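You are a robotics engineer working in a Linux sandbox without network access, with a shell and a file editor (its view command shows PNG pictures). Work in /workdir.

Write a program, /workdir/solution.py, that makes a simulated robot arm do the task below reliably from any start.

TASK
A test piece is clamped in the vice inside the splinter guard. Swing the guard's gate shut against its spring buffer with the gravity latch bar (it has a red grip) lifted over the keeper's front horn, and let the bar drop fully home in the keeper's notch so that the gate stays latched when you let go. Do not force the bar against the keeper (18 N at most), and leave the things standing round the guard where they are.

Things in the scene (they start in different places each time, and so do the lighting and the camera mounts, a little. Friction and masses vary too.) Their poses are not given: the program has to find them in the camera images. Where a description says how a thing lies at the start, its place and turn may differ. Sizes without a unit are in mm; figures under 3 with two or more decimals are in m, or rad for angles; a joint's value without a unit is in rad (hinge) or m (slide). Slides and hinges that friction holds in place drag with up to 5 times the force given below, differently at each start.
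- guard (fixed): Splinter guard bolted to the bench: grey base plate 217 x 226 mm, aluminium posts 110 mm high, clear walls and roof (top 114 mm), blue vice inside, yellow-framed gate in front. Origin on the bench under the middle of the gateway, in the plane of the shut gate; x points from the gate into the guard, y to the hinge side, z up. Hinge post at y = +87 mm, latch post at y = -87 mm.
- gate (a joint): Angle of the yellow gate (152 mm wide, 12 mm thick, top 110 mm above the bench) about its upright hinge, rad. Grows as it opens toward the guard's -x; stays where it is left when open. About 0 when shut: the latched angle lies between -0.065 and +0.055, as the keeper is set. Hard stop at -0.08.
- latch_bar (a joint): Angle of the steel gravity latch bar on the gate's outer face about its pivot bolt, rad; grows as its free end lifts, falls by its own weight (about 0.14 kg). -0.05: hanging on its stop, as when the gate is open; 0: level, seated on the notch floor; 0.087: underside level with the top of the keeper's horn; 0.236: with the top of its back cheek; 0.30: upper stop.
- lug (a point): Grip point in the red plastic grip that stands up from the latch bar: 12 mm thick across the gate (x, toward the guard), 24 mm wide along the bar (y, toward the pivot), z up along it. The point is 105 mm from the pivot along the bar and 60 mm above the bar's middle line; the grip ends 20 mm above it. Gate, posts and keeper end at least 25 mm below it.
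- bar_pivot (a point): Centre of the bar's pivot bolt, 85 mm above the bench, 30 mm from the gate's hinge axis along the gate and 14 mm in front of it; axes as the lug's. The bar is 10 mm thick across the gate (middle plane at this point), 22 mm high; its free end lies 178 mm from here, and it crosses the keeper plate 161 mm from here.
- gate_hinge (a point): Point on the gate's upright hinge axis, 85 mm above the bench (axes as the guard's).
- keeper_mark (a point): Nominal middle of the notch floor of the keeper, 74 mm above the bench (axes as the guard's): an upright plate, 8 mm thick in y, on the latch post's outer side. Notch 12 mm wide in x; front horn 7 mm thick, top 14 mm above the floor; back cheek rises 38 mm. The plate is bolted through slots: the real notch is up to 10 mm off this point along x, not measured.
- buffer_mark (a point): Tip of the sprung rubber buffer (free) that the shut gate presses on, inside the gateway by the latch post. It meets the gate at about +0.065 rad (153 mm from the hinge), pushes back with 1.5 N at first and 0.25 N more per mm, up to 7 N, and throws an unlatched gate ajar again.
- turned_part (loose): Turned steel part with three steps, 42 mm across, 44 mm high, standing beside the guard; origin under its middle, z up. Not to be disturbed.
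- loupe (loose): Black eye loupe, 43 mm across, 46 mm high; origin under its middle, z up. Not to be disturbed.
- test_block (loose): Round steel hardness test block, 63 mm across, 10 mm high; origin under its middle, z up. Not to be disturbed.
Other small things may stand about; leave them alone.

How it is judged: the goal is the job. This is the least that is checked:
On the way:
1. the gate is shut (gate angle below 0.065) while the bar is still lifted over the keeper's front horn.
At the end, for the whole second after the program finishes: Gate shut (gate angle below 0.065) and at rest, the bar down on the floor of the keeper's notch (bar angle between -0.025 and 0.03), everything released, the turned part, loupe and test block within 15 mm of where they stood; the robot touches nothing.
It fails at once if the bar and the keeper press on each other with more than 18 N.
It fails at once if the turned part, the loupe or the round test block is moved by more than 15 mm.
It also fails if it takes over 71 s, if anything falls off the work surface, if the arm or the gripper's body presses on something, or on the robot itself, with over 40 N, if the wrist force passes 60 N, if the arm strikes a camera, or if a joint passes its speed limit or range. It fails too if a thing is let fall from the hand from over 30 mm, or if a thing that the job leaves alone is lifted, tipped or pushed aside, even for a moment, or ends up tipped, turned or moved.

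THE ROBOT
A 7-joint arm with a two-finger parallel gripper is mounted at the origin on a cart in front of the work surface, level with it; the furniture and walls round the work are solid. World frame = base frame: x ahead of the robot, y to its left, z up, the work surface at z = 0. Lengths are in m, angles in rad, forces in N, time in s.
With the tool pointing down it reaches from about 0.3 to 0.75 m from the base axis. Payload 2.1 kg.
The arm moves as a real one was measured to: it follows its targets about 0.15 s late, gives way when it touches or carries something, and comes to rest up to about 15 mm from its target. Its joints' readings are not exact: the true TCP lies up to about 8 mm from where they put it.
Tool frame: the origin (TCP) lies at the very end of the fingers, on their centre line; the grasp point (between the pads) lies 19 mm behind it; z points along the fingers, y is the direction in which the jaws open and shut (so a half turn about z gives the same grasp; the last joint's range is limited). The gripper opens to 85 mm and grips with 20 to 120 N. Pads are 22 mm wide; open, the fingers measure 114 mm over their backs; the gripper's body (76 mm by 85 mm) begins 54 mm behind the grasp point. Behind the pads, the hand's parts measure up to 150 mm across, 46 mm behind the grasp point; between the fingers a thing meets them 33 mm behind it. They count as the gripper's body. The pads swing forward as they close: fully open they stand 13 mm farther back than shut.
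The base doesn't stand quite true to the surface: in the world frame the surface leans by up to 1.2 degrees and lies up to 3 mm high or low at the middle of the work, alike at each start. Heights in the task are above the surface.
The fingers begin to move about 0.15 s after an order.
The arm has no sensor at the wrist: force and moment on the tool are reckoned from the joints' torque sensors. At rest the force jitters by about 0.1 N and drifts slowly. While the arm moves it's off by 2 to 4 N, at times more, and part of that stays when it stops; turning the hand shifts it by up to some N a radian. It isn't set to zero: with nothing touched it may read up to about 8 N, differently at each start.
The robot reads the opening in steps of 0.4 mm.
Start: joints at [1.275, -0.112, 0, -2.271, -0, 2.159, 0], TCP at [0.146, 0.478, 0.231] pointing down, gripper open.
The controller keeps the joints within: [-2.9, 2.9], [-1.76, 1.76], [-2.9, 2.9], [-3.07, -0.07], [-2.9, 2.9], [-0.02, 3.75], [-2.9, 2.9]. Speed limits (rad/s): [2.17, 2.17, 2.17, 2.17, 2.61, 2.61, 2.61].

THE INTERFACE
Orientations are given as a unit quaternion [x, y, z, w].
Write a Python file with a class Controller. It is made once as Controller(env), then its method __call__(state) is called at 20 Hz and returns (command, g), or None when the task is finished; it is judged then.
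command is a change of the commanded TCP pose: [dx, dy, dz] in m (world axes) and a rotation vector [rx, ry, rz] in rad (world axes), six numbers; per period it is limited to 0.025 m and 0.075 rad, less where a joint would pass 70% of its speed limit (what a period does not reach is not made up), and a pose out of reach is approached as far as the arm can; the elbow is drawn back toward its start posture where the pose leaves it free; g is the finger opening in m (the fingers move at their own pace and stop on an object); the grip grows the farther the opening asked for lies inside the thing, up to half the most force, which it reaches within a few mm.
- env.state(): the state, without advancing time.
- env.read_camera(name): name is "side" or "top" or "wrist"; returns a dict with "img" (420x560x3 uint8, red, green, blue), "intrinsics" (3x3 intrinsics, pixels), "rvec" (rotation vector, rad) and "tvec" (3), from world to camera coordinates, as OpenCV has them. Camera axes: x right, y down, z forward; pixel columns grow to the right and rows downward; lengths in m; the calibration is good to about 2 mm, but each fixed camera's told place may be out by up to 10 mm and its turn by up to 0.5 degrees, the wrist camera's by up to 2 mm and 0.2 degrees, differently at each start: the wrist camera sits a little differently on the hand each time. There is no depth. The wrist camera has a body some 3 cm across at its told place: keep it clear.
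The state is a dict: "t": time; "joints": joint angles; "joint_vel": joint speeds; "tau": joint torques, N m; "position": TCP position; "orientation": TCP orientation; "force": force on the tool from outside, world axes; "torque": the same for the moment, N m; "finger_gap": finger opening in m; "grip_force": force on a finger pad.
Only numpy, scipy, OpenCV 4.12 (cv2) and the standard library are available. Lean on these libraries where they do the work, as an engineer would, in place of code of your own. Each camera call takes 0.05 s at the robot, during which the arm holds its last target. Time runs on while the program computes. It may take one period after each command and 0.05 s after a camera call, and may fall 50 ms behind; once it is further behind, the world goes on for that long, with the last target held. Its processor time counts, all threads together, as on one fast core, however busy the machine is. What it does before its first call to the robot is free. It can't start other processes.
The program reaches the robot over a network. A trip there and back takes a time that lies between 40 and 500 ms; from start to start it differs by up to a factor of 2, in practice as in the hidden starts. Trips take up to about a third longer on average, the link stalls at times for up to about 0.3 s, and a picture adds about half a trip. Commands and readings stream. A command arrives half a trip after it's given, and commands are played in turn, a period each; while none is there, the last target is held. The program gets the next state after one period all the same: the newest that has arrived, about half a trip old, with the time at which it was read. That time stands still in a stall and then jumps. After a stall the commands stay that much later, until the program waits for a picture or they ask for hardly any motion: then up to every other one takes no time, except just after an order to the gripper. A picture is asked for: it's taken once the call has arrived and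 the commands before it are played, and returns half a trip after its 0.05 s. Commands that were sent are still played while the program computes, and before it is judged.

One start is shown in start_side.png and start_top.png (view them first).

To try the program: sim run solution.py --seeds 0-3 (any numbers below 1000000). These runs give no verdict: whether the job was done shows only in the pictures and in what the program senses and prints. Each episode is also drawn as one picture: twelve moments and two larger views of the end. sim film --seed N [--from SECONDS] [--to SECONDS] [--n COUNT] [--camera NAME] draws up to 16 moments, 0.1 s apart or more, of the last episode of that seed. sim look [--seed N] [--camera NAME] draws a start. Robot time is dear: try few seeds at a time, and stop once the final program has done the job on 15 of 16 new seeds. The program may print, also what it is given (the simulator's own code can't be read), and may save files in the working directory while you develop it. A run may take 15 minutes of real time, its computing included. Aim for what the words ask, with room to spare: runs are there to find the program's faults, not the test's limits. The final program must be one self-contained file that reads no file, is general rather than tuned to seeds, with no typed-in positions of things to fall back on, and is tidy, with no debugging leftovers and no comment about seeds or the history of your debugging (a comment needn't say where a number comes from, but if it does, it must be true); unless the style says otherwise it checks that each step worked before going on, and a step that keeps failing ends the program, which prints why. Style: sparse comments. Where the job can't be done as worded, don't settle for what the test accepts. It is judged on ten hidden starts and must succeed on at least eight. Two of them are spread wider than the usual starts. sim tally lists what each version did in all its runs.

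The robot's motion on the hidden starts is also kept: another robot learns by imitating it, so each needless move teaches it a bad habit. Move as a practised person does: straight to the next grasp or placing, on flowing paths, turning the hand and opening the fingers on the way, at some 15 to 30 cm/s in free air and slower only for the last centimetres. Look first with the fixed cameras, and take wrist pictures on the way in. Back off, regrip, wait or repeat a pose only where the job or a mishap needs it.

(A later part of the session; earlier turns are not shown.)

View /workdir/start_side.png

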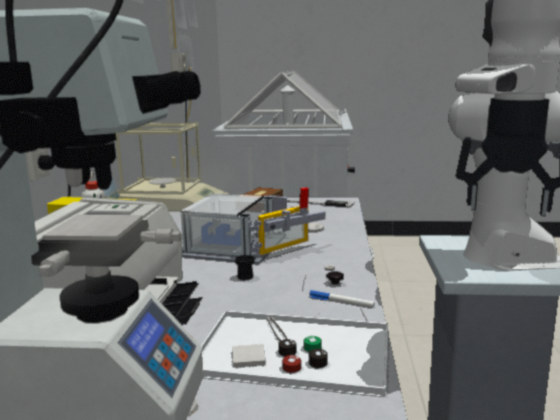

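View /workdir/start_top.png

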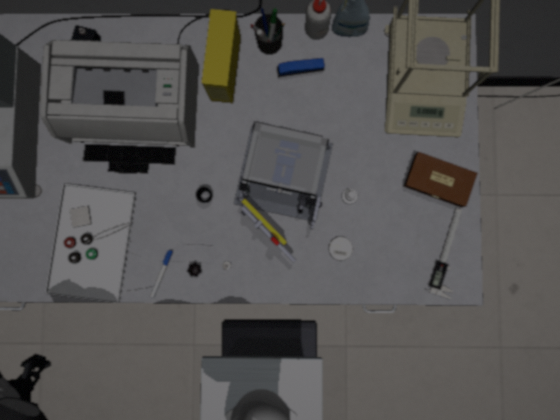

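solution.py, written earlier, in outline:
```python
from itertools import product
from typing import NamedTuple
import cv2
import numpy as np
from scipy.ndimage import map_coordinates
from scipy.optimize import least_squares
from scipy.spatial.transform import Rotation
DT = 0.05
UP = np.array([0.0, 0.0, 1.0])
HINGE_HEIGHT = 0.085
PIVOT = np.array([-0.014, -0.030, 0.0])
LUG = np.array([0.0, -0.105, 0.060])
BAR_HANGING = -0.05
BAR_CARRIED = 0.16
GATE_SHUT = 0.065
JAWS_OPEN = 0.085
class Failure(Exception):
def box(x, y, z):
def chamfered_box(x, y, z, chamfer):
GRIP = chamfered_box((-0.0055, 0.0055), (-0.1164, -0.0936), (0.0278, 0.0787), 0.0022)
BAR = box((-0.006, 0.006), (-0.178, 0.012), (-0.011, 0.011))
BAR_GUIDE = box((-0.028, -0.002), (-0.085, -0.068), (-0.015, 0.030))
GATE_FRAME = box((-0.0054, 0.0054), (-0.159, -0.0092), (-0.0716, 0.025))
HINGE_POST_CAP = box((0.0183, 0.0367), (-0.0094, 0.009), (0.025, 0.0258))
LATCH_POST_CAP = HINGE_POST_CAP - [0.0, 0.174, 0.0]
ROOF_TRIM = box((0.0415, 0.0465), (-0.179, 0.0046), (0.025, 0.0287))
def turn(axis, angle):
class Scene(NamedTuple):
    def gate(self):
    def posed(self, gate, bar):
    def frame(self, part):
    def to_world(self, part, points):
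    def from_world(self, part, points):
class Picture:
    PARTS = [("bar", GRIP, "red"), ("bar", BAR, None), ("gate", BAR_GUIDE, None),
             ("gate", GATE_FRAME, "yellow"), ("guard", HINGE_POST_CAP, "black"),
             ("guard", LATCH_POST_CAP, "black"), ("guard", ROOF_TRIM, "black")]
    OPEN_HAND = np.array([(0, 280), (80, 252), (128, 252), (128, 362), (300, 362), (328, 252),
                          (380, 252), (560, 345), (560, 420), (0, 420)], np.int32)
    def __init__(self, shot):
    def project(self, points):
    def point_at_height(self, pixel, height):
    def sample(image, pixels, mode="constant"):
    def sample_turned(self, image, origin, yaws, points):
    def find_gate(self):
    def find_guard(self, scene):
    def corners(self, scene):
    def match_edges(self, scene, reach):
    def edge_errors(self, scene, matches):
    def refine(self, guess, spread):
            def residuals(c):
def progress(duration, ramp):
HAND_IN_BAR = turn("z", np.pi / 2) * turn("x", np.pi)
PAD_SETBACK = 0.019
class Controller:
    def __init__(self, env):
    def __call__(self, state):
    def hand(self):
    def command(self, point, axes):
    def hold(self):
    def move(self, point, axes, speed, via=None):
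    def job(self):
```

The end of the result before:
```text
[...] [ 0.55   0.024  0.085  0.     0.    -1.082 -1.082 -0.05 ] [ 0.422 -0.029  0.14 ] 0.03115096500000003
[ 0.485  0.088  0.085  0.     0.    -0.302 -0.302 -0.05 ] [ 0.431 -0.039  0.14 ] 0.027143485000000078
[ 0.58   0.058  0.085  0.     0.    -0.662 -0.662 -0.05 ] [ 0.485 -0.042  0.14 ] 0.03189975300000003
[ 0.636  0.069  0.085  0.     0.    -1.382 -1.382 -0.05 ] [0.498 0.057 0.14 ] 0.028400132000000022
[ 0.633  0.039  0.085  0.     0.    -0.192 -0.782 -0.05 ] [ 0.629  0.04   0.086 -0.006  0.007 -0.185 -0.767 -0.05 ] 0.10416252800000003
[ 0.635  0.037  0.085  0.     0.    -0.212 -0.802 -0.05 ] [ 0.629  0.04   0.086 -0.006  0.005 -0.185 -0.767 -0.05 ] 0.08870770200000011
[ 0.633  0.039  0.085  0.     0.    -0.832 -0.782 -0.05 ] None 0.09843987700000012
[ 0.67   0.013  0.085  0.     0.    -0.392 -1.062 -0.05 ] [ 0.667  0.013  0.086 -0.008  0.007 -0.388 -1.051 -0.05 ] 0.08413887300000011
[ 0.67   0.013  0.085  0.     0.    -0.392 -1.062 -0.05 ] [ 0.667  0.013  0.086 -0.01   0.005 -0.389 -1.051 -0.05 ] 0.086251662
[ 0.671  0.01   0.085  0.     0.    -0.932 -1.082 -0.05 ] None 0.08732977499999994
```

```bash
cd /workdir; sim run dev.py --seeds 0
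cat > an.py <<'E'
import sys,pickle
from solution import *
np.set_printoptions(precision=1,suppress=True,linewidth=220,floatmode='fixed',sign=' ')
log,pics,sc,held=pickle.load(open('data/r%03d.pkl'%int(sys.argv[1]),'rb'));sc=Scene(*sc)
def gb(p):
    v=sc.from_world('guard',p);z=v[2]-PIVOT[2];r=np.hypot(*held[1:]);b=np.arcsin(z/r)-np.arctan2(held[2],-held[1])
    m=sc.posed(0,b);w=m.from_world('guard',m.to_world('bar',held))
    return np.arctan2(w[1],w[0])-np.arctan2(v[1],v[0]),b,(np.hypot(*v[:2])-np.hypot(*w[:2]))*1e3
n=int(sys.argv[2]) if len(sys.argv)>2 else 2
for i,(st,p,q,ph,_,j) in enumerate(log):
    if i<int(sys.argv[3] if len(sys.argv)>3 else 55) or i%n: continue
    A=Rotation.from_quat(st['orientation']);h=st['position']-A.apply(.019*UP);g,b,r=gb(h);G=sc.posed(g,0).frame('gate')[1].inv()
    print('%3d %5.2f %-14s cmd %6.3f %6.3f meas %6.3f %6.3f r%5.1f'%(i,st['t'],ph[:14],*gb(p)[:2],g,b,r),'lead',G.apply(p-h)*1e3,'rot',G.apply((Rotation.from_quat(q)*A.inv()).as_rotvec())*1e3,'F',G.apply(st['force']),'%.1f %.0f'%(st['finger_gap']*1e3,st['grip_force']))
I=[c['img'] for nme,k,c in pics if nme=='wrist']
cv2.imwrite('pics/a.png',np.hstack(I)[...,::-1])
E
python an.py 0
```

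View /workdir/pics/a.png

```text
seed 0: ran (22.17 s)
  peaks (forces smoothed over 0.04 s; joint_speed as a share of its limit): {'wrist_N': 26.99, 'joint_speed': 0.32}
  printed:
    Scene(x=np.float64(0.6663068863099347), y=np.float64(0.013796236589094154), z=np.float64(0.08648065482955188), lean_x=np.float64(-0.006903415022255679), lean_y=np.float64(0.01236458022622163), guard_yaw=np.float64(-0.3874314109268806), gate_yaw=np.float64(-1.0507644822593927), bar=np.float64(-0.049999228076547185)) 0.6633330713325121
    grasp err [-0.00147488 -0.00510045  0.00178269]
    held [ 0.         -0.10726081  0.0580862 ] 0.011392 59.31256592273712
    Scene(x=np.float64(0.6655398692865878), y=np.float64(0.011996871007733233), z=np.float64(0.0851943086017087), lean_x=np.float64(-0.019107542291162523), lean_y=np.float64(0.006688615386959228), guard_yaw=np.float64(-0.3891823778049099), gate_yaw=np.float64(-0.358140883189234), bar=np.float64(-0.00233573420443689)) -0.031041494615675902
    /workdir/data/r000.pkl t 20.15
seed 0 drawn, picture: /workdir/pics/film_11_0.png
1 run
/workdir/an.py:6: RuntimeWarning: invalid value encountered in arcsin
  v=sc.from_world('guard',p);z=v[2]-PIVOT[2];r=np.hypot(*held[1:]);b=np.arcsin(z/r)-np.arctan2(held[2],-held[1])
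Traceback (most recent call last):
  File "/workdir/an.py", line 12, in <module>
    A=Rotation.from_quat(st['orientation']);h=st['position']-A.apply(.019*UP);g,b,r=gb(h);G=sc.posed(g,0).frame('gate')[1].inv()
                                                                                    ~~^^^
  File "/workdir/an.py", line 7, in gb
    m=sc.posed(0,b);w=m.from_world('guard',m.to_world('bar',held))
                                           ~~~~~~~~~~^^^^^^^^^^^^
  File "/workdir/solution.py", line 83, in to_world
    origin, axes = self.frame(part)
                   ~~~~~~~~~~^^^^^^
  File "/workdir/solution.py", line 79, in frame
    return origin + axes.apply(PIVOT), axes * turn("x", -self.bar)
                                       ~~~~~^~~~~~~~~~~~~~~~~~~~~~
  File "scipy/spatial/transform/_rotation.pyx", line 2692, in scipy.spatial.transform._rotation.Rotation.__mul__
  File "scipy/spatial/transform/_rotation.pyx", line 870, in scipy.spatial.transform._rotation.Rotation.__init__
ValueError: Found zero norm quaternions in `quat`.
```

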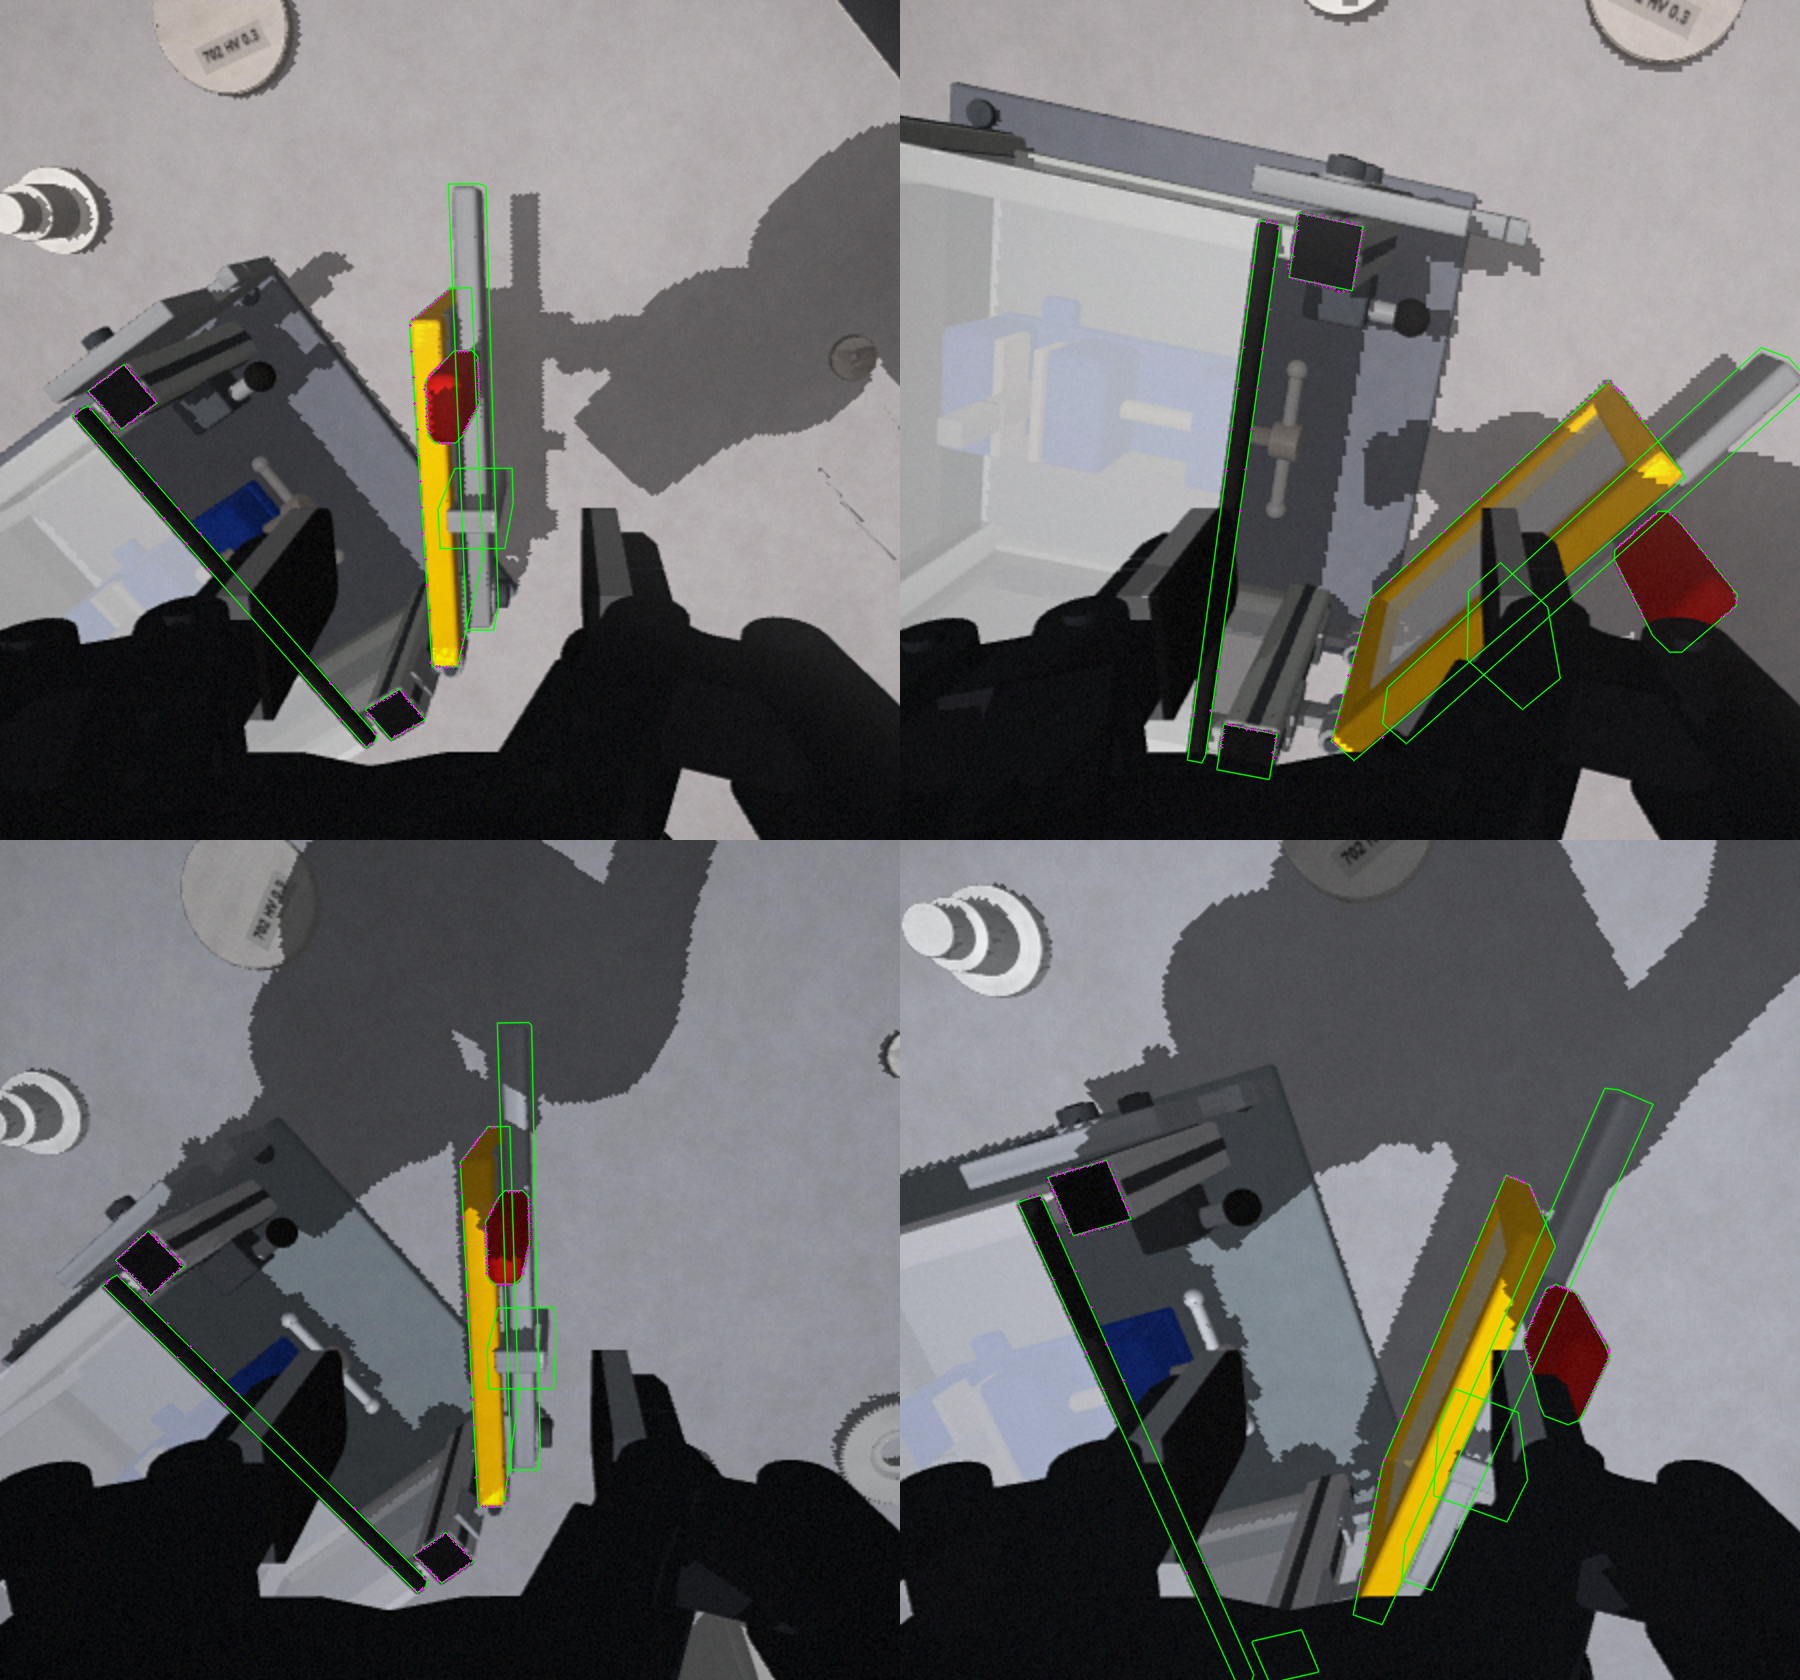

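```bash
cd /workdir; sed -i 's/np.arcsin(z\/r)/np.arcsin(min(z\/r,1))/' an.py; python an.py 0 3 69
```

View /workdir/pics/a.png

```text
 69  4.39 move           cmd  0.647  0.294 meas  0.353  1.074 r 56.8 lead [-16.5 -42.8 -77.3] rot [  39.0    2.0 -133.0] F [ 3.0  4.4 -6.2] 45.6 0
 72  4.57 move           cmd  0.660  0.070 meas  0.311  1.074 r 74.3 lead [-15.2 -27.1 -75.3] rot [  54.6  -21.1 -140.9] F [ 5.2  4.7 -4.9] 44.9 0
 75  4.72 move           cmd  0.664 -0.024 meas  0.509  0.824 r 59.7 lead [ -7.5 -15.8 -62.7] rot [  57.3  -12.9 -124.4] F [ 3.0  5.1 -4.7] 44.9 0
 78  4.85                cmd  0.664 -0.032 meas  0.599  0.469 r 30.3 lead [ -4.7  -7.3 -45.7] rot [  53.9   -5.5 -100.3] F [ 4.2  5.4 -5.8] 44.9 0
 81  5.02                cmd  0.664 -0.032 meas  0.643  0.201 r 15.8 lead [ -1.0   1.7 -23.7] rot [ 41.8  -1.5 -66.1] F [ 2.7  4.9 -6.4] 44.9 0
 84  5.16                cmd  0.664 -0.032 meas  0.666  0.045 r  8.6 lead [ 1.3  5.2 -8.1] rot [ 30.0  -0.8 -40.6] F [ 3.5  3.9 -5.4] 44.9 0
 87  5.30                cmd  0.664 -0.032 meas  0.670 -0.035 r  3.4 lead [ 1.2  4.6  0.3] rot [ 24.3   1.3 -26.8] F [ 4.0  5.4 -5.2] 44.9 0
 90  5.46                cmd  0.664 -0.032 meas  0.668 -0.043 r  1.6 lead [ 0.9  3.3  1.2] rot [ 19.7   2.1 -21.4] F [ 4.1  5.1 -4.4] 44.9 0
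 93  5.62                cmd  0.664 -0.032 meas  0.668 -0.045 r  1.1 lead [ 0.8  3.0  1.5] rot [ 17.5   0.5 -18.9] F [ 4.0  5.1 -4.4] 44.9 0
 96  5.76                cmd  0.664 -0.032 meas  0.670 -0.048 r  0.8 lead [ 1.0  2.7  1.8] rot [ 16.1  -1.2 -17.7] F [ 4.3  5.4 -4.7] 44.9 0
 99  5.92                cmd  0.664 -0.032 meas  0.673 -0.050 r  0.3 lead [ 1.3  2.4  2.0] rot [ 14.7  -3.1 -16.6] F [ 4.5  5.6 -4.9] 26.7 0
102  6.06                cmd  0.664 -0.032 meas  0.663 -0.048 r  0.1 lead [ 0.0  2.2  1.8] rot [11.3 -2.7 -8.9] F [ 5.3  6.3 -6.8] 11.4 58
105  6.22                cmd  0.664 -0.032 meas  0.661 -0.050 r -0.1 lead [-0.4  2.2  2.0] rot [ 9.6 -3.7 -7.6] F [ 2.8  1.3 -1.0] 11.4 59
108  6.35 swing          cmd  0.656 -0.037 meas  0.660 -0.050 r -0.0 lead [ 0.6  0.6  1.5] rot [-4.1 -4.4 -1.0] F [ 2.6  2.0 -1.9] 11.4 59
111  6.51 swing          cmd  0.617  0.033 meas  0.660 -0.050 r -0.0 lead [ 5.8  4.2  8.9] rot [-73.6  -6.8  37.2] F [ 3.1  2.5 -2.0] 11.4 60
114  6.67 swing          cmd  0.553  0.127 meas  0.660 -0.050 r  0.0 lead [ 13.9  10.2  18.5] rot [-167.6  -14.9  100.8] F [ 3.3  3.0 -2.3] 11.4 60
117  6.83 swing          cmd  0.487  0.176 meas  0.659 -0.051 r  0.1 lead [ 21.7  14.2  23.4] rot [-216.1  -24.5  165.7] F [ 2.9  3.9 -1.7] 11.4 60
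120  6.95 swing          cmd  0.421  0.180 meas  0.653 -0.044 r  0.0 lead [ 29.2  14.7  23.1] rot [-216.2  -25.0  222.7] F [ 3.7  4.8 -8.7] 11.4 59
123  7.12 swing          cmd  0.354  0.180 meas  0.630  0.013 r -0.3 lead [ 34.5  12.0  16.9] rot [-161.8  -17.6  257.7] F [  4.8   5.6 -12.8] 11.4 61
126  7.27 swing          cmd  0.288  0.180 meas  0.574  0.091 r -0.8 lead [ 35.8   6.8   8.7] rot [-79.9  -5.2 274.9] F [  3.3   5.1 -10.3] 11.4 59
129  7.41 swing          cmd  0.229  0.180 meas  0.521  0.137 r -1.0 lead [ 36.6   3.5   4.2] rot [-30.5   2.7 282.3] F [ 3.3  2.8 -8.4] 11.4 59
132  7.57 swing          cmd  0.202  0.180 meas  0.450  0.147 r -0.9 lead [ 31.1   1.9   3.2] rot [-18.2   3.9 239.4] F [ 2.2  5.8 -8.9] 11.4 59
135  7.67 swing          cmd  0.200  0.180 meas  0.408  0.149 r -0.9 lead [ 26.1   1.2   3.0] rot [-16.0   2.9 198.4] F [  2.1   6.7 -10.1] 11.4 59
138  7.86 swing          cmd  0.200  0.180 meas  0.328  0.154 r -0.8 lead [ 16.0   0.4   2.5] rot [-10.9   2.0 116.8] F [ 2.8  6.4 -9.3] 11.4 59
141  8.01 swing          cmd  0.200  0.180 meas  0.274  0.156 r -0.9 lead [ 9.2  0.2  2.3] rot [-7.8  0.8 62.5] F [ 1.8  4.9 -9.3] 11.4 59
144  8.18 swing          cmd  0.200  0.180 meas  0.245  0.158 r -0.9 lead [ 5.6  0.2  2.1] rot [-5.8  0.3 32.7] F [ 2.0  5.3 -9.1] 11.4 59
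147  8.32 swing          cmd  0.200  0.180 meas  0.240  0.159 r -0.9 lead [ 5.0  0.2  2.0] rot [-5.1  0.5 26.9] F [ 2.0  4.7 -8.7] 11.4 59
150  8.47 push           cmd  0.193  0.180 meas  0.240  0.159 r -0.9 lead [ 5.7  0.1  2.0] rot [-5.0  0.7 32.8] F [ 2.2  4.5 -8.6] 11.4 59
153  8.61 push           cmd  0.182  0.180 meas  0.239  0.159 r -0.9 lead [ 7.0  0.1  2.0] rot [-5.1  0.6 42.8] F [ 2.2  4.5 -8.6] 11.4 59
156  8.77 push           cmd  0.172  0.180 meas  0.239  0.159 r -0.9 lead [ 8.3  0.0  2.0] rot [-5.2  0.6 52.8] F [ 2.3  4.5 -8.8] 11.4 59
159  8.92 push           cmd  0.161  0.180 meas  0.238  0.159 r -0.9 lead [ 9.5 -0.0  2.0] rot [-5.2  0.6 62.6] F [ 2.2  4.5 -8.7] 11.4 59
162  9.04 push           cmd  0.151  0.180 meas  0.234  0.160 r -0.9 lead [10.3 -0.1  2.0] rot [-4.8  0.5 68.6] F [ 2.0  3.9 -9.0] 11.4 59
165  9.21 push           cmd  0.141  0.180 meas  0.224  0.160 r -0.9 lead [10.3 -0.1  1.9] rot [-4.3  0.1 68.9] F [ 1.9  3.7 -8.7] 11.4 59
168  9.36 push           cmd  0.130  0.180 meas  0.214  0.161 r -0.9 lead [10.4 -0.1  1.9] rot [-3.7 -0.2 69.3] F [ 2.0  4.6 -8.7] 11.4 59
171  9.45 push           cmd  0.119  0.180 meas  0.208  0.161 r -0.9 lead [11.0 -0.2  1.8] rot [-3.2 -0.4 73.6] F [ 1.6  3.8 -9.0] 11.4 59
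174  9.64 push           cmd  0.109  0.180 meas  0.194  0.161 r -0.9 lead [10.6 -0.2  1.8] rot [-2.8 -0.4 70.7] F [ 2.2  3.2 -9.2] 11.4 59
177  9.81 push           cmd  0.099  0.179 meas  0.183  0.161 r -0.9 lead [10.5 -0.2  1.8] rot [-2.6 -0.4 69.6] F [ 2.5  2.5 -8.9] 11.4 59
180  9.95 push           cmd  0.088  0.179 meas  0.173  0.161 r -0.9 lead [10.6 -0.3  1.7] rot [-2.5 -0.5 70.1] F [ 2.5  2.2 -8.1] 11.4 59
183 10.11 push           cmd  0.077  0.179 meas  0.162  0.161 r -0.9 lead [10.5 -0.2  1.8] rot [-2.5 -0.5 69.5] F [ 1.5  2.5 -7.9] 11.4 59
186 10.26 push           cmd  0.067  0.179 meas  0.151  0.161 r -0.9 lead [10.5 -0.3  1.7] rot [-2.5 -0.5 69.5] F [ 2.1  2.4 -8.5] 11.4 59
189 10.42 push           cmd  0.056  0.179 meas  0.140  0.161 r -0.9 lead [10.5 -0.2  1.8] rot [-2.6 -0.5 69.0] F [ 2.0  2.6 -8.3] 11.4 59
192 10.55 push           cmd  0.046  0.179 meas  0.131  0.160 r -0.9 lead [10.6 -0.3  1.8] rot [-2.6 -0.5 70.1] F [ 1.4  3.0 -8.6] 11.4 59
195 10.72 push           cmd  0.036  0.179 meas  0.120  0.160 r -0.9 lead [10.5 -0.2  1.8] rot [-2.7 -0.5 68.9] F [ 1.8  2.9 -7.9] 11.4 59
198 10.87 push           cmd  0.025  0.178 meas  0.109  0.160 r -0.9 lead [10.5 -0.2  1.8] rot [-2.8 -0.5 68.9] F [ 1.0  3.0 -7.7] 11.4 59
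201 11.02 push           cmd  0.014  0.178 meas  0.099  0.160 r -0.9 lead [10.5 -0.2  1.8] rot [-2.8 -0.5 68.9] F [ 1.3  3.3 -9.0] 11.4 59
204 11.16 push           cmd  0.004  0.178 meas  0.089  0.160 r -0.9 lead [10.6 -0.2  1.8] rot [-2.9 -0.6 69.5] F [ 0.6  2.7 -9.6] 11.4 59
207 11.28 push           cmd -0.007  0.178 meas  0.081  0.160 r -0.9 lead [10.9 -0.3  1.8] rot [-2.9 -0.6 71.7] F [ -0.1   2.0 -10.0] 11.4 59
210 11.46 push           cmd -0.017  0.178 meas  0.072  0.159 r -0.9 lead [11.0 -0.2  1.8] rot [-3.1 -1.3 71.0] F [ -0.7   2.5 -10.0] 11.4 60
213 11.61 push           cmd -0.028  0.178 meas  0.066  0.159 r -0.9 lead [11.7 -0.2  1.8] rot [-3.4 -1.9 75.2] F [-1.3  2.6 -9.9] 11.4 60
216 11.77 push           cmd -0.038  0.178 meas  0.057  0.159 r -0.9 lead [11.9 -0.2  1.8] rot [-3.6 -2.3 76.3] F [-0.9  2.5 -9.9] 11.4 61
219 11.88 push           cmd -0.048  0.178 meas  0.051  0.159 r -0.9 lead [12.4 -0.2  1.8] rot [-3.7 -2.6 79.7] F [ -0.5   2.7 -10.1] 11.4 61
222 12.04 push           cmd -0.059  0.178 meas  0.041  0.159 r -0.9 lead [12.5 -0.2  1.8] rot [-3.8 -2.9 80.5] F [ -0.4   2.7 -10.4] 11.4 61
225 12.22 push           cmd -0.070  0.178 meas  0.031  0.159 r -0.9 lead [12.6 -0.2  1.9] rot [-3.9 -3.3 80.3] F [ -0.8   2.9 -10.5] 11.4 62
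228 12.35 push           cmd -0.080  0.178 meas  0.024  0.159 r -0.9 lead [13.0 -0.2  1.9] rot [-4.1 -3.6 82.6] F [-1.9  3.3 -9.8] 11.4 62
231 12.52 push           cmd -0.091  0.178 meas  0.015  0.159 r -0.9 lead [13.1 -0.2  1.9] rot [-4.2 -4.0 82.9] F [ -1.5   3.4 -10.1] 11.4 62
234 12.67 push           cmd -0.101  0.178 meas  0.006  0.158 r -0.9 lead [13.4 -0.2  1.9] rot [-4.3 -4.4 84.3] F [ -1.8   3.4 -10.1] 11.4 63
237 12.80 push           cmd -0.112  0.178 meas -0.001  0.158 r -0.9 lead [13.8 -0.2  1.9] rot [-4.5 -4.7 86.7] F [-1.7  4.3 -9.9] 11.4 63
240 12.97 push           cmd -0.122  0.179 meas -0.010  0.158 r -0.9 lead [13.9 -0.2  1.9] rot [-4.6 -5.2 87.2] F [-1.6  3.1 -9.2] 11.4 64
243 13.11 push           cmd -0.132  0.179 meas -0.019  0.158 r -0.9 lead [14.2 -0.2  2.0] rot [-4.7 -5.4 88.7] F [-1.7  3.3 -8.8] 11.4 64
246 13.27 push           cmd -0.143  0.179 meas -0.028  0.158 r -0.9 lead [14.3 -0.2  2.0] rot [-4.8 -5.6 89.2] F [-2.3  2.2 -9.2] 11.4 65
249 13.42 push           cmd -0.154  0.179 meas -0.034  0.158 r -0.9 lead [15.0 -0.1  2.0] rot [-5.0 -6.4 91.4] F [-5.4  2.3 -8.4] 11.4 67
252 13.57 push           cmd -0.164  0.179 meas -0.034  0.157 r -0.9 lead [16.3 -0.0  2.1] rot [-5.1 -7.3 97.4] F [-5.9  2.2 -8.2] 11.4 70
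255 13.72 push           cmd -0.175  0.179 meas -0.034  0.157 r -0.9 lead [ 17.6   0.0   2.1] rot [ -5.3  -8.2 103.2] F [-6.6  2.2 -8.2] 11.4 74
258 13.85 push           cmd -0.185  0.179 meas -0.034  0.157 r -0.9 lead [ 18.8   0.1   2.1] rot [ -5.5  -8.9 109.9] F [-7.5  2.4 -7.8] 11.4 77
261 13.98 push           cmd -0.192  0.179 meas -0.035  0.157 r -0.9 lead [ 19.7   0.2   2.2] rot [ -5.6  -9.7 112.8] F [-9.0  2.4 -7.2] 11.4 80
264 14.17 push           cmd -0.192  0.179 meas -0.035  0.157 r -0.8 lead [ 19.6   0.2   2.1] rot [ -5.7 -10.7 107.2] F [-10.5   2.8  -6.9] 11.4 85
267 14.30 push           cmd -0.192  0.179 meas -0.036  0.157 r -0.9 lead [ 19.5   0.2   2.2] rot [ -5.7 -11.4 103.0] F [-11.8   2.5  -6.5] 11.4 88
270 14.47 push           cmd -0.192  0.179 meas -0.036  0.157 r -0.9 lead [ 19.5   0.2   2.1] rot [ -5.7 -12.3  97.8] F [-12.7   2.2  -6.2] 11.4 93
273 15.20 lower          cmd -0.192  0.161 meas -0.036  0.157 r -0.9 lead [19.7 -1.2  0.4] rot [ 12.2 -10.6  96.2] F [-13.0   1.9  -6.0] 11.4 94
276 15.34 lower          cmd -0.192  0.143 meas -0.036  0.157 r -0.9 lead [19.9 -2.5 -1.4] rot [30.1 -8.6 96.1] F [-13.0   2.0  -6.2] 11.4 94
279 15.49 lower          cmd -0.192  0.125 meas -0.036  0.157 r -0.9 lead [20.1 -3.8 -3.1] rot [48.0 -6.7 96.0] F [-12.9   1.9  -6.2] 11.4 94
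282 15.62 lower          cmd -0.192  0.107 meas -0.037  0.154 r -0.7 lead [20.3 -4.6 -4.6] rot [65.9 -5.7 94.1] F [-12.5   4.3  -6.0] 11.4 96
285 15.80 lower          cmd -0.192  0.089 meas -0.036  0.147 r -0.5 lead [20.5 -5.2 -5.8] rot [77.4 -7.4 92.6] F [-11.8   5.7  -7.0] 11.4 98
288 15.95 lower          cmd -0.192  0.071 meas -0.037  0.133 r -0.4 lead [20.6 -5.2 -6.2] rot [ 80.3 -12.1  92.7] F [-14.8   7.0  -6.8] 11.4 100
291 16.11 lower          cmd -0.192  0.053 meas -0.037  0.117 r -0.3 lead [20.8 -5.1 -6.5] rot [ 81.3 -17.3  92.6] F [-16.7   6.3  -6.1] 11.4 104
294 16.24 lower          cmd -0.192  0.035 meas -0.038  0.103 r -0.2 lead [20.9 -5.1 -6.9] rot [ 85.0 -20.3  92.3] F [-17.5   6.2  -5.4] 11.4 106
297 16.40 lower          cmd -0.192  0.017 meas -0.038  0.085 r -0.0 lead [21.1 -4.8 -7.0] rot [ 84.7 -22.0  91.7] F [-18.8   5.8  -5.7] 11.4 108
300 16.53 lower          cmd -0.192 -0.001 meas -0.038  0.069 r  0.1 lead [21.2 -4.8 -7.3] rot [ 86.8 -22.9  91.2] F [-17.9   6.5  -5.8] 11.4 110
303 16.70 lower          cmd -0.192 -0.019 meas -0.038  0.050 r  0.2 lead [21.4 -4.4 -7.3] rot [ 85.4 -24.4  90.5] F [-19.2   7.0  -6.1] 11.4 111
306 16.81 lower          cmd -0.192 -0.037 meas -0.038  0.042 r  0.2 lead [21.5 -4.8 -8.4] rot [ 94.5 -23.9  90.0] F [-18.8   6.3  -6.6] 11.4 112
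309 16.98 lower          cmd -0.192 -0.055 meas -0.038  0.024 r  0.3 lead [21.7 -4.6 -8.5] rot [ 95.0 -25.1  89.5] F [-18.3   5.2  -5.5] 11.4 114
312 17.14 lower          cmd -0.192 -0.067 meas -0.039  0.006 r  0.4 lead [21.7 -4.0 -7.9] rot [ 88.0 -27.3  89.1] F [-21.4   7.1   4.4] 11.4 117
315 17.28 lower          cmd -0.192 -0.067 meas -0.039  0.005 r  0.4 lead [21.7 -3.9 -7.8] rot [ 74.1 -30.6  91.2] F [-22.3   7.1   1.8] 11.4 118
318 17.45 lower          cmd -0.192 -0.067 meas -0.039  0.004 r  0.5 lead [21.7 -3.9 -7.7] rot [ 61.7 -33.5  94.3] F [-23.1   7.7   3.8] 11.4 118
321 17.58 lower          cmd -0.192 -0.067 meas -0.038  0.003 r  0.5 lead [21.8 -3.8 -7.6] rot [ 51.2 -36.0  97.1] F [-23.1   9.8   2.9] 11.4 117
324 17.76 relax          cmd -0.183 -0.064 meas -0.038  0.003 r  0.5 lead [20.5 -3.6 -7.2] rot [ 38.7 -38.6  97.1] F [-24.2   9.1   4.9] 11.4 119
327 17.90 relax          cmd -0.129 -0.046 meas -0.038  0.003 r  0.5 lead [12.9 -2.2 -5.3] rot [ 38.1 -38.7  97.2] F [-24.1  10.2   4.9] 11.4 119
330 18.02 relax          cmd -0.060 -0.023 meas -0.038  0.003 r  0.3 lead [ 3.1 -0.6 -2.8] rot [ 35.8 -39.1  94.8] F [-23.1   8.5   5.7] 11.4 120
333 18.20 relax          cmd -0.038 -0.016 meas -0.038  0.003 r  0.3 lead [ 0.1 -0.1 -2.0] rot [ 35.1 -39.2  94.8] F [-23.1   8.4   4.9] 11.4 120
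336 18.35 relax          cmd -0.037 -0.015 meas -0.037  0.002 r  0.3 lead [ 0.1 -0.2 -1.9] rot [ 34.9 -39.4  94.8] F [-21.9   7.5   5.6] 11.4 120
339 18.50 relax          cmd -0.037 -0.015 meas -0.035  0.002 r  0.2 lead [ 0.5 -0.3 -1.9] rot [ 34.2 -35.3  94.7] F [-14.2   6.3   3.2] 11.4 115
342 18.65 relax          cmd -0.037 -0.015 meas -0.033  0.002 r -0.0 lead [ 0.7 -0.5 -1.9] rot [ 31.4 -21.9  91.8] F [-7.3  6.4 -0.2] 11.4 103
345 18.79 relax          cmd -0.037 -0.015 meas -0.032  0.002 r -0.1 lead [ 0.8 -0.5 -1.9] rot [ 30.3 -15.9  89.1] F [-5.8  6.3 -0.2] 11.4 102
348 18.93 relax          cmd -0.037 -0.015 meas -0.032  0.002 r -0.1 lead [ 0.8 -0.5 -1.9] rot [ 30.2 -15.5  88.8] F [-5.6  6.1  0.0] 11.4 102
351 19.10 relax          cmd -0.037 -0.015 meas -0.032  0.002 r -0.1 lead [ 0.8 -0.5 -1.9] rot [ 30.2 -15.5  88.8] F [-5.5  6.2  0.0] 11.4 102
354 19.25 up             cmd -0.037 -0.015 meas -0.024 -0.016 r  0.6 lead [ 2.0  1.1  0.2] rot [ 24.7 -15.5  34.4] F [-1.0  4.0 -5.3] 32.4 0
357 19.40 up             cmd -0.040  0.052 meas -0.027 -0.018 r  2.5 lead [ 1.6  3.0  7.5] rot [ 17.1 -15.1   1.1] F [-1.4  2.5 -6.3] 54.5 0
360 19.52 up             cmd -0.055  0.292 meas -0.026 -0.018 r  1.6 lead [  1.5   1.9  30.3] rot [  0.7 -16.1 -48.1] F [-0.9  3.4 -5.9] 72.6 0
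363 19.67 up             cmd -0.141  0.771 meas -0.025 -0.018 r  1.0 lead [  1.3   0.9  60.2] rot [ -20.0  -17.9 -107.2] F [-0.9  4.2 -5.3] 85.1 0
366 19.82 up             cmd -0.368  1.074 meas -0.026 -0.018 r  1.0 lead [  1.0   0.7  87.1] rot [ -38.3  -19.4 -158.7] F [-0.8  4.0 -5.3] 85.1 0
369 20.00 up             cmd -0.367  1.074 meas -0.059  0.048 r  3.9 lead [-3.5 -0.0 92.3] rot [ -47.8   -5.1 -176.1] F [-1.0  4.6 -6.1] 85.1 0
372 20.15 up             cmd -0.367  1.074 meas -0.121  0.327 r 22.9 lead [-9.6 -1.3 66.9] rot [ -49.4   21.0 -136.8] F [ 1.0  4.1 -5.1] 85.1 0
```

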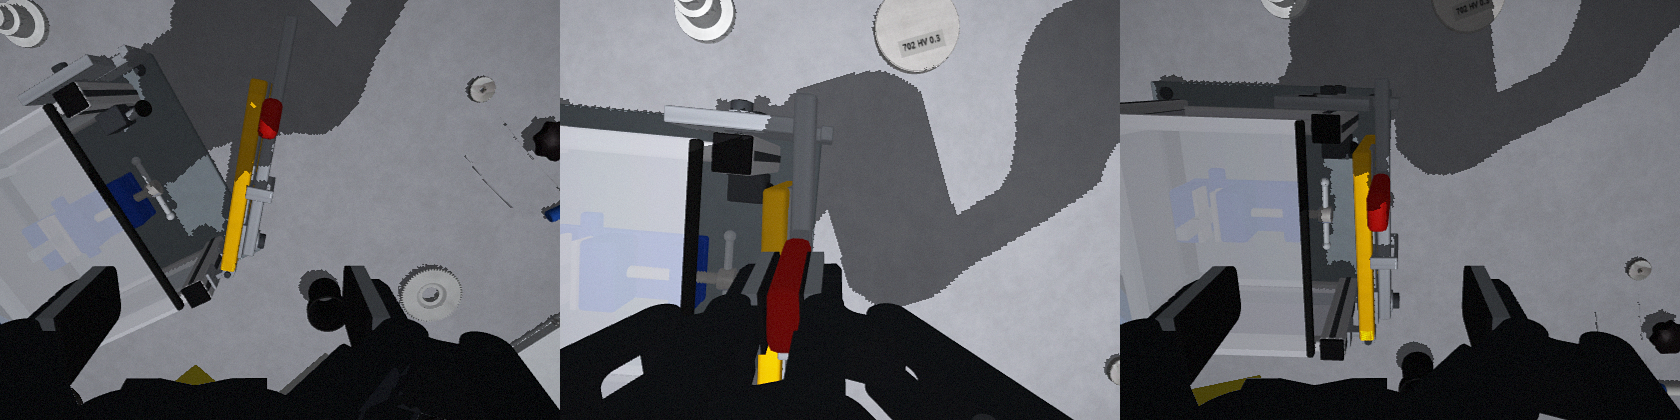

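```bash
cd /workdir; cat > an2.py <<'E'
import sys;sys.argv=[0,'0','1','9999'];exec(open('an.py').read())
for i,(st,p,q,ph,_,j) in enumerate(log):
    if i<96 or (i%5 and not 240<i<256):continue
    A=Rotation.from_quat(st['orientation']);h=st['position']-A.apply(.019*UP);g,b,r=gb(h);G=sc.posed(g,0).frame('gate')[1].inv()
    piv=sc.posed(g,0).frame('bar')[0]
    Mh=G.apply(st['torque']+np.cross(st['position']-sc[:3],st['force']))[2];Mp=G.apply(st['torque']+np.cross(st['position']-piv,st['force']))[0]
    print(i,'%.2f %s %.4f %.4f'%(st['t'],ph,g,b),G.apply(st['force']),'T*10',G.apply(st['torque'])*10,'keeper N: %.1f %.1f'%(Mh/.191,Mp/.161))
E
python an2.py
```

```text
100 5.97  0.6735 -0.0507 [ 4.5  5.5 -4.7] T*10 [ 7.7 -9.8 -3.4] keeper N: 1.1 6.8
105 6.22  0.6605 -0.0501 [ 2.8  1.3 -1.0] T*10 [ -4.9 -17.1  -3.1] keeper N: 0.3 -2.6
110 6.47 swing 0.6602 -0.0502 [ 2.9  2.3 -1.9] T*10 [ -2.8 -18.5  -4.0] keeper N: -0.2 -1.0
115 6.72 swing 0.6600 -0.0503 [ 3.1  2.9 -2.1] T*10 [ -1.4 -19.7  -4.6] keeper N: -0.3 -0.0
120 6.95 swing 0.6531 -0.0443 [ 3.7  4.8 -8.7] T*10 [  4.4 -14.2  -5.4] keeper N: -0.4 7.6
125 7.22 swing 0.5936 0.0669 [  3.9   5.6 -11.7] T*10 [  4.7 -10.3  -6.5] keeper N: -1.1 8.9
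130 7.47 swing 0.4952 0.1439 [ 3.7  3.5 -9.2] T*10 [ 5.8 -8.5 -2.3] keeper N: 1.1 8.2
135 7.67 swing 0.4083 0.1493 [  2.1   6.7 -10.1] T*10 [14.8 -8.6 -3.3] keeper N: -0.8 13.1
140 7.96 swing 0.2900 0.1555 [ 1.9  5.0 -9.9] T*10 [ 12.8 -12.1  -2.1] keeper N: -0.2 12.3
145 8.22 swing 0.2427 0.1588 [ 2.0  5.0 -8.9] T*10 [ 12.0 -13.6  -2.8] keeper N: -0.4 11.3
150 8.47 push 0.2396 0.1594 [ 2.2  4.5 -8.6] T*10 [ 11.2 -13.4  -2.8] keeper N: -0.3 10.6
155 8.72 push 0.2388 0.1593 [ 2.3  4.5 -8.6] T*10 [ 11.1 -13.5  -2.9] keeper N: -0.3 10.7
160 8.97 push 0.2368 0.1595 [ 2.2  4.2 -8.7] T*10 [ 10.9 -13.5  -2.9] keeper N: -0.3 10.7
165 9.21 push 0.2235 0.1601 [ 1.9  3.7 -8.7] T*10 [ 10.2 -13.8  -2.4] keeper N: -0.2 10.4
170 9.45 push 0.2075 0.1610 [ 1.6  3.8 -9.0] T*10 [ 10.4 -13.8  -2.4] keeper N: -0.5 10.7
175 9.69 push 0.1907 0.1612 [ 2.2  2.8 -9.2] T*10 [  8.4 -15.2  -1.7] keeper N: 0.4 9.9
180 9.95 push 0.1729 0.1611 [ 2.5  2.2 -8.1] T*10 [  7.3 -15.2  -1.5] keeper N: 0.7 8.7
185 10.22 push 0.1543 0.1609 [ 2.1  2.5 -8.6] T*10 [  7.7 -14.9  -1.7] keeper N: 0.4 9.2
190 10.47 push 0.1371 0.1605 [ 2.0  3.3 -8.6] T*10 [  8.8 -14.6  -2.1] keeper N: 0.0 9.7
195 10.72 push 0.1196 0.1603 [ 1.8  2.9 -7.9] T*10 [  8.1 -14.0  -1.9] keeper N: -0.0 8.9
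200 10.96 push 0.1029 0.1600 [ 1.1  3.4 -8.7] T*10 [  9.0 -13.2  -2.4] keeper N: -0.8 9.7
205 11.21 push 0.0855 0.1598 [ 0.6  2.7 -9.7] T*10 [  7.7 -13.0  -2.0] keeper N: -0.8 9.8
210 11.46 push 0.0717 0.1592 [ -0.7   2.5 -10.0] T*10 [  8.0 -10.3  -3.8] keeper N: -2.6 10.3
215 11.72 push 0.0601 0.1593 [-0.8  2.8 -9.8] T*10 [  7.9 -11.0  -4.5] keeper N: -3.1 10.0
220 11.97 push 0.0458 0.1591 [ -0.3   3.2 -10.4] T*10 [  8.6 -12.1  -5.1] keeper N: -3.1 10.6
225 12.22 push 0.0315 0.1589 [ -0.8   2.9 -10.5] T*10 [  8.1 -11.5  -5.6] keeper N: -3.7 10.5
230 12.46 push 0.0178 0.1587 [ -2.1   3.1 -10.1] T*10 [ 8.2 -9.1 -6.4] keeper N: -5.0 10.3
235 12.71 push 0.0038 0.1584 [-1.7  3.6 -9.8] T*10 [ 9.0 -9.6 -7.3] keeper N: -5.3 10.4
240 12.97 push -0.0104 0.1582 [-1.6  3.1 -9.2] T*10 [ 8.2 -9.6 -7.7] keeper N: -5.3 9.7
241 13.03 push -0.0137 0.1582 [-1.4  2.9 -9.1] T*10 [  7.2 -10.0  -7.6] keeper N: -5.2 9.1
242 13.06 push -0.0157 0.1582 [-1.1  3.7 -9.5] T*10 [  9.4 -10.6  -7.7] keeper N: -5.0 10.4
243 13.11 push -0.0189 0.1581 [-1.7  3.3 -8.8] T*10 [ 7.5 -9.0 -8.2] keeper N: -5.7 8.9
244 13.13 push -0.0204 0.1582 [-1.7  3.1 -8.7] T*10 [ 7.4 -9.2 -8.0] keeper N: -5.6 8.9
245 13.22 push -0.0253 0.1582 [-1.9  3.3 -9.5] T*10 [ 8.8 -9.1 -8.0] keeper N: -5.7 10.2
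246 13.27 push -0.0282 0.1581 [-2.3  2.2 -9.2] T*10 [ 5.8 -8.5 -7.9] keeper N: -5.8 8.5
247 13.32 push -0.0309 0.1580 [-2.3  2.4 -9.5] T*10 [ 7.5 -8.2 -7.8] keeper N: -5.8 9.6
248 13.37 push -0.0334 0.1580 [-4.8  1.8 -7.7] T*10 [ 4.9 -2.0 -9.4] keeper N: -8.3 7.1
249 13.42 push -0.0335 0.1577 [-5.4  2.3 -8.4] T*10 [  6.7  -1.3 -10.5] keeper N: -9.3 8.6
250 13.47 push -0.0335 0.1576 [-5.5  2.0 -8.3] T*10 [  5.4  -1.3 -10.9] keeper N: -9.6 7.8
251 13.52 push -0.0335 0.1575 [-5.5  2.6 -8.5] T*10 [  7.0  -1.2 -11.6] keeper N: -10.0 8.7
252 13.57 push -0.0336 0.1574 [-5.9  2.2 -8.2] T*10 [  6.0  -0.8 -12.0] keeper N: -10.4 8.0
253 13.62 push -0.0338 0.1573 [-6.0  1.9 -8.2] T*10 [  5.3  -0.1 -12.7] keeper N: -10.8 7.6
254 13.68 push -0.0340 0.1572 [-6.4  2.1 -8.2] T*10 [  5.7   0.8 -13.3] keeper N: -11.4 7.9
255 13.72 push -0.0341 0.1571 [-6.6  2.2 -8.2] T*10 [  6.2   1.2 -14.1] keeper N: -12.0 8.1
260 13.94 push -0.0348 0.1570 [-8.6  2.4 -7.6] T*10 [  5.9   5.9 -17.0] keeper N: -14.9 7.5
265 14.22 push -0.0355 0.1570 [-10.9   2.4  -6.9] T*10 [  4.7  11.0 -20.5] keeper N: -18.3 6.4
270 14.47 push -0.0363 0.1571 [-12.7   2.2  -6.2] T*10 [  4.1  15.5 -23.5] keeper N: -21.1 5.6
275 15.29 lower -0.0363 0.1571 [-13.0   2.1  -6.0] T*10 [  3.3  15.8 -23.9] keeper N: -21.5 5.1
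280 15.53 lower -0.0365 0.1571 [-13.0   2.2  -6.7] T*10 [  4.1  15.8 -23.9] keeper N: -21.5 5.9
285 15.80 lower -0.0362 0.1474 [-11.8   5.7  -7.0] T*10 [ 13.5   9.6 -24.1] keeper N: -21.1 10.9
290 16.03 lower -0.0373 0.1242 [-15.4   6.4  -6.0] T*10 [ 13.8  13.0 -24.7] keeper N: -24.0 10.3
295 16.30 lower -0.0378 0.0961 [-17.8   5.8  -5.5] T*10 [ 11.2  14.1 -24.3] keeper N: -25.5 8.7
300 16.53 lower -0.0380 0.0689 [-17.9   6.5  -5.8] T*10 [ 12.0  12.7 -24.0] keeper N: -25.7 9.4
305 16.81 lower -0.0383 0.0416 [-18.8   6.3  -6.6] T*10 [  9.5  12.6 -23.7] keeper N: -26.3 8.5
310 17.05 lower -0.0386 0.0160 [-18.6   5.6  -4.6] T*10 [  7.5  12.5 -23.0] keeper N: -25.8 6.3
315 17.28 lower -0.0387 0.0047 [-22.3   7.1   1.8] T*10 [  0.3  22.4 -24.5] keeper N: -29.5 -2.8
320 17.53 lower -0.0385 0.0036 [-23.2   8.1   4.1] T*10 [ -8.7  25.0 -25.7] keeper N: -30.8 -10.1
325 17.81 relax -0.0380 0.0030 [-24.1   9.1   4.9] T*10 [-11.5  26.9 -25.6] keeper N: -31.4 -12.6
330 18.02 relax -0.0377 0.0029 [-23.1   8.5   5.7] T*10 [ -7.5  25.9 -24.3] keeper N: -29.9 -10.5
335 18.29 relax -0.0374 0.0027 [-22.7   8.1   5.1] T*10 [ -9.3  24.6 -24.3] keeper N: -29.6 -11.1
340 18.52 relax -0.0342 0.0020 [-13.1   6.3   2.9] T*10 [-14.1   4.7 -24.2] keeper N: -22.5 -12.2
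345 18.79 relax -0.0323 0.0024 [-5.8  6.3 -0.2] T*10 [-12.8  -1.9 -22.3] keeper N: -16.2 -9.3
350 19.04 relax -0.0323 0.0023 [-5.5  6.1  0.1] T*10 [-13.0  -2.2 -22.3] keeper N: -16.1 -9.6
355 19.31 up -0.0250 -0.0184 [-1.4  3.3 -6.1] T*10 [ 4.0 -1.8 -1.7] keeper N: -2.2 5.9
360 19.52 up -0.0260 -0.0178 [-0.9  3.4 -5.9] T*10 [ 4.1 -2.3 -1.7] keeper N: -1.9 5.7
365 19.81 up -0.0253 -0.0176 [-0.7  4.1 -5.3] T*10 [ 5.1 -2.4 -2.1] keeper N: -1.9 5.8
370 20.04 up -0.0793 0.1014 [-0.8  5.1 -5.6] T*10 [ 6.9 -1.4 -2.3] keeper N: -2.1 6.4
```

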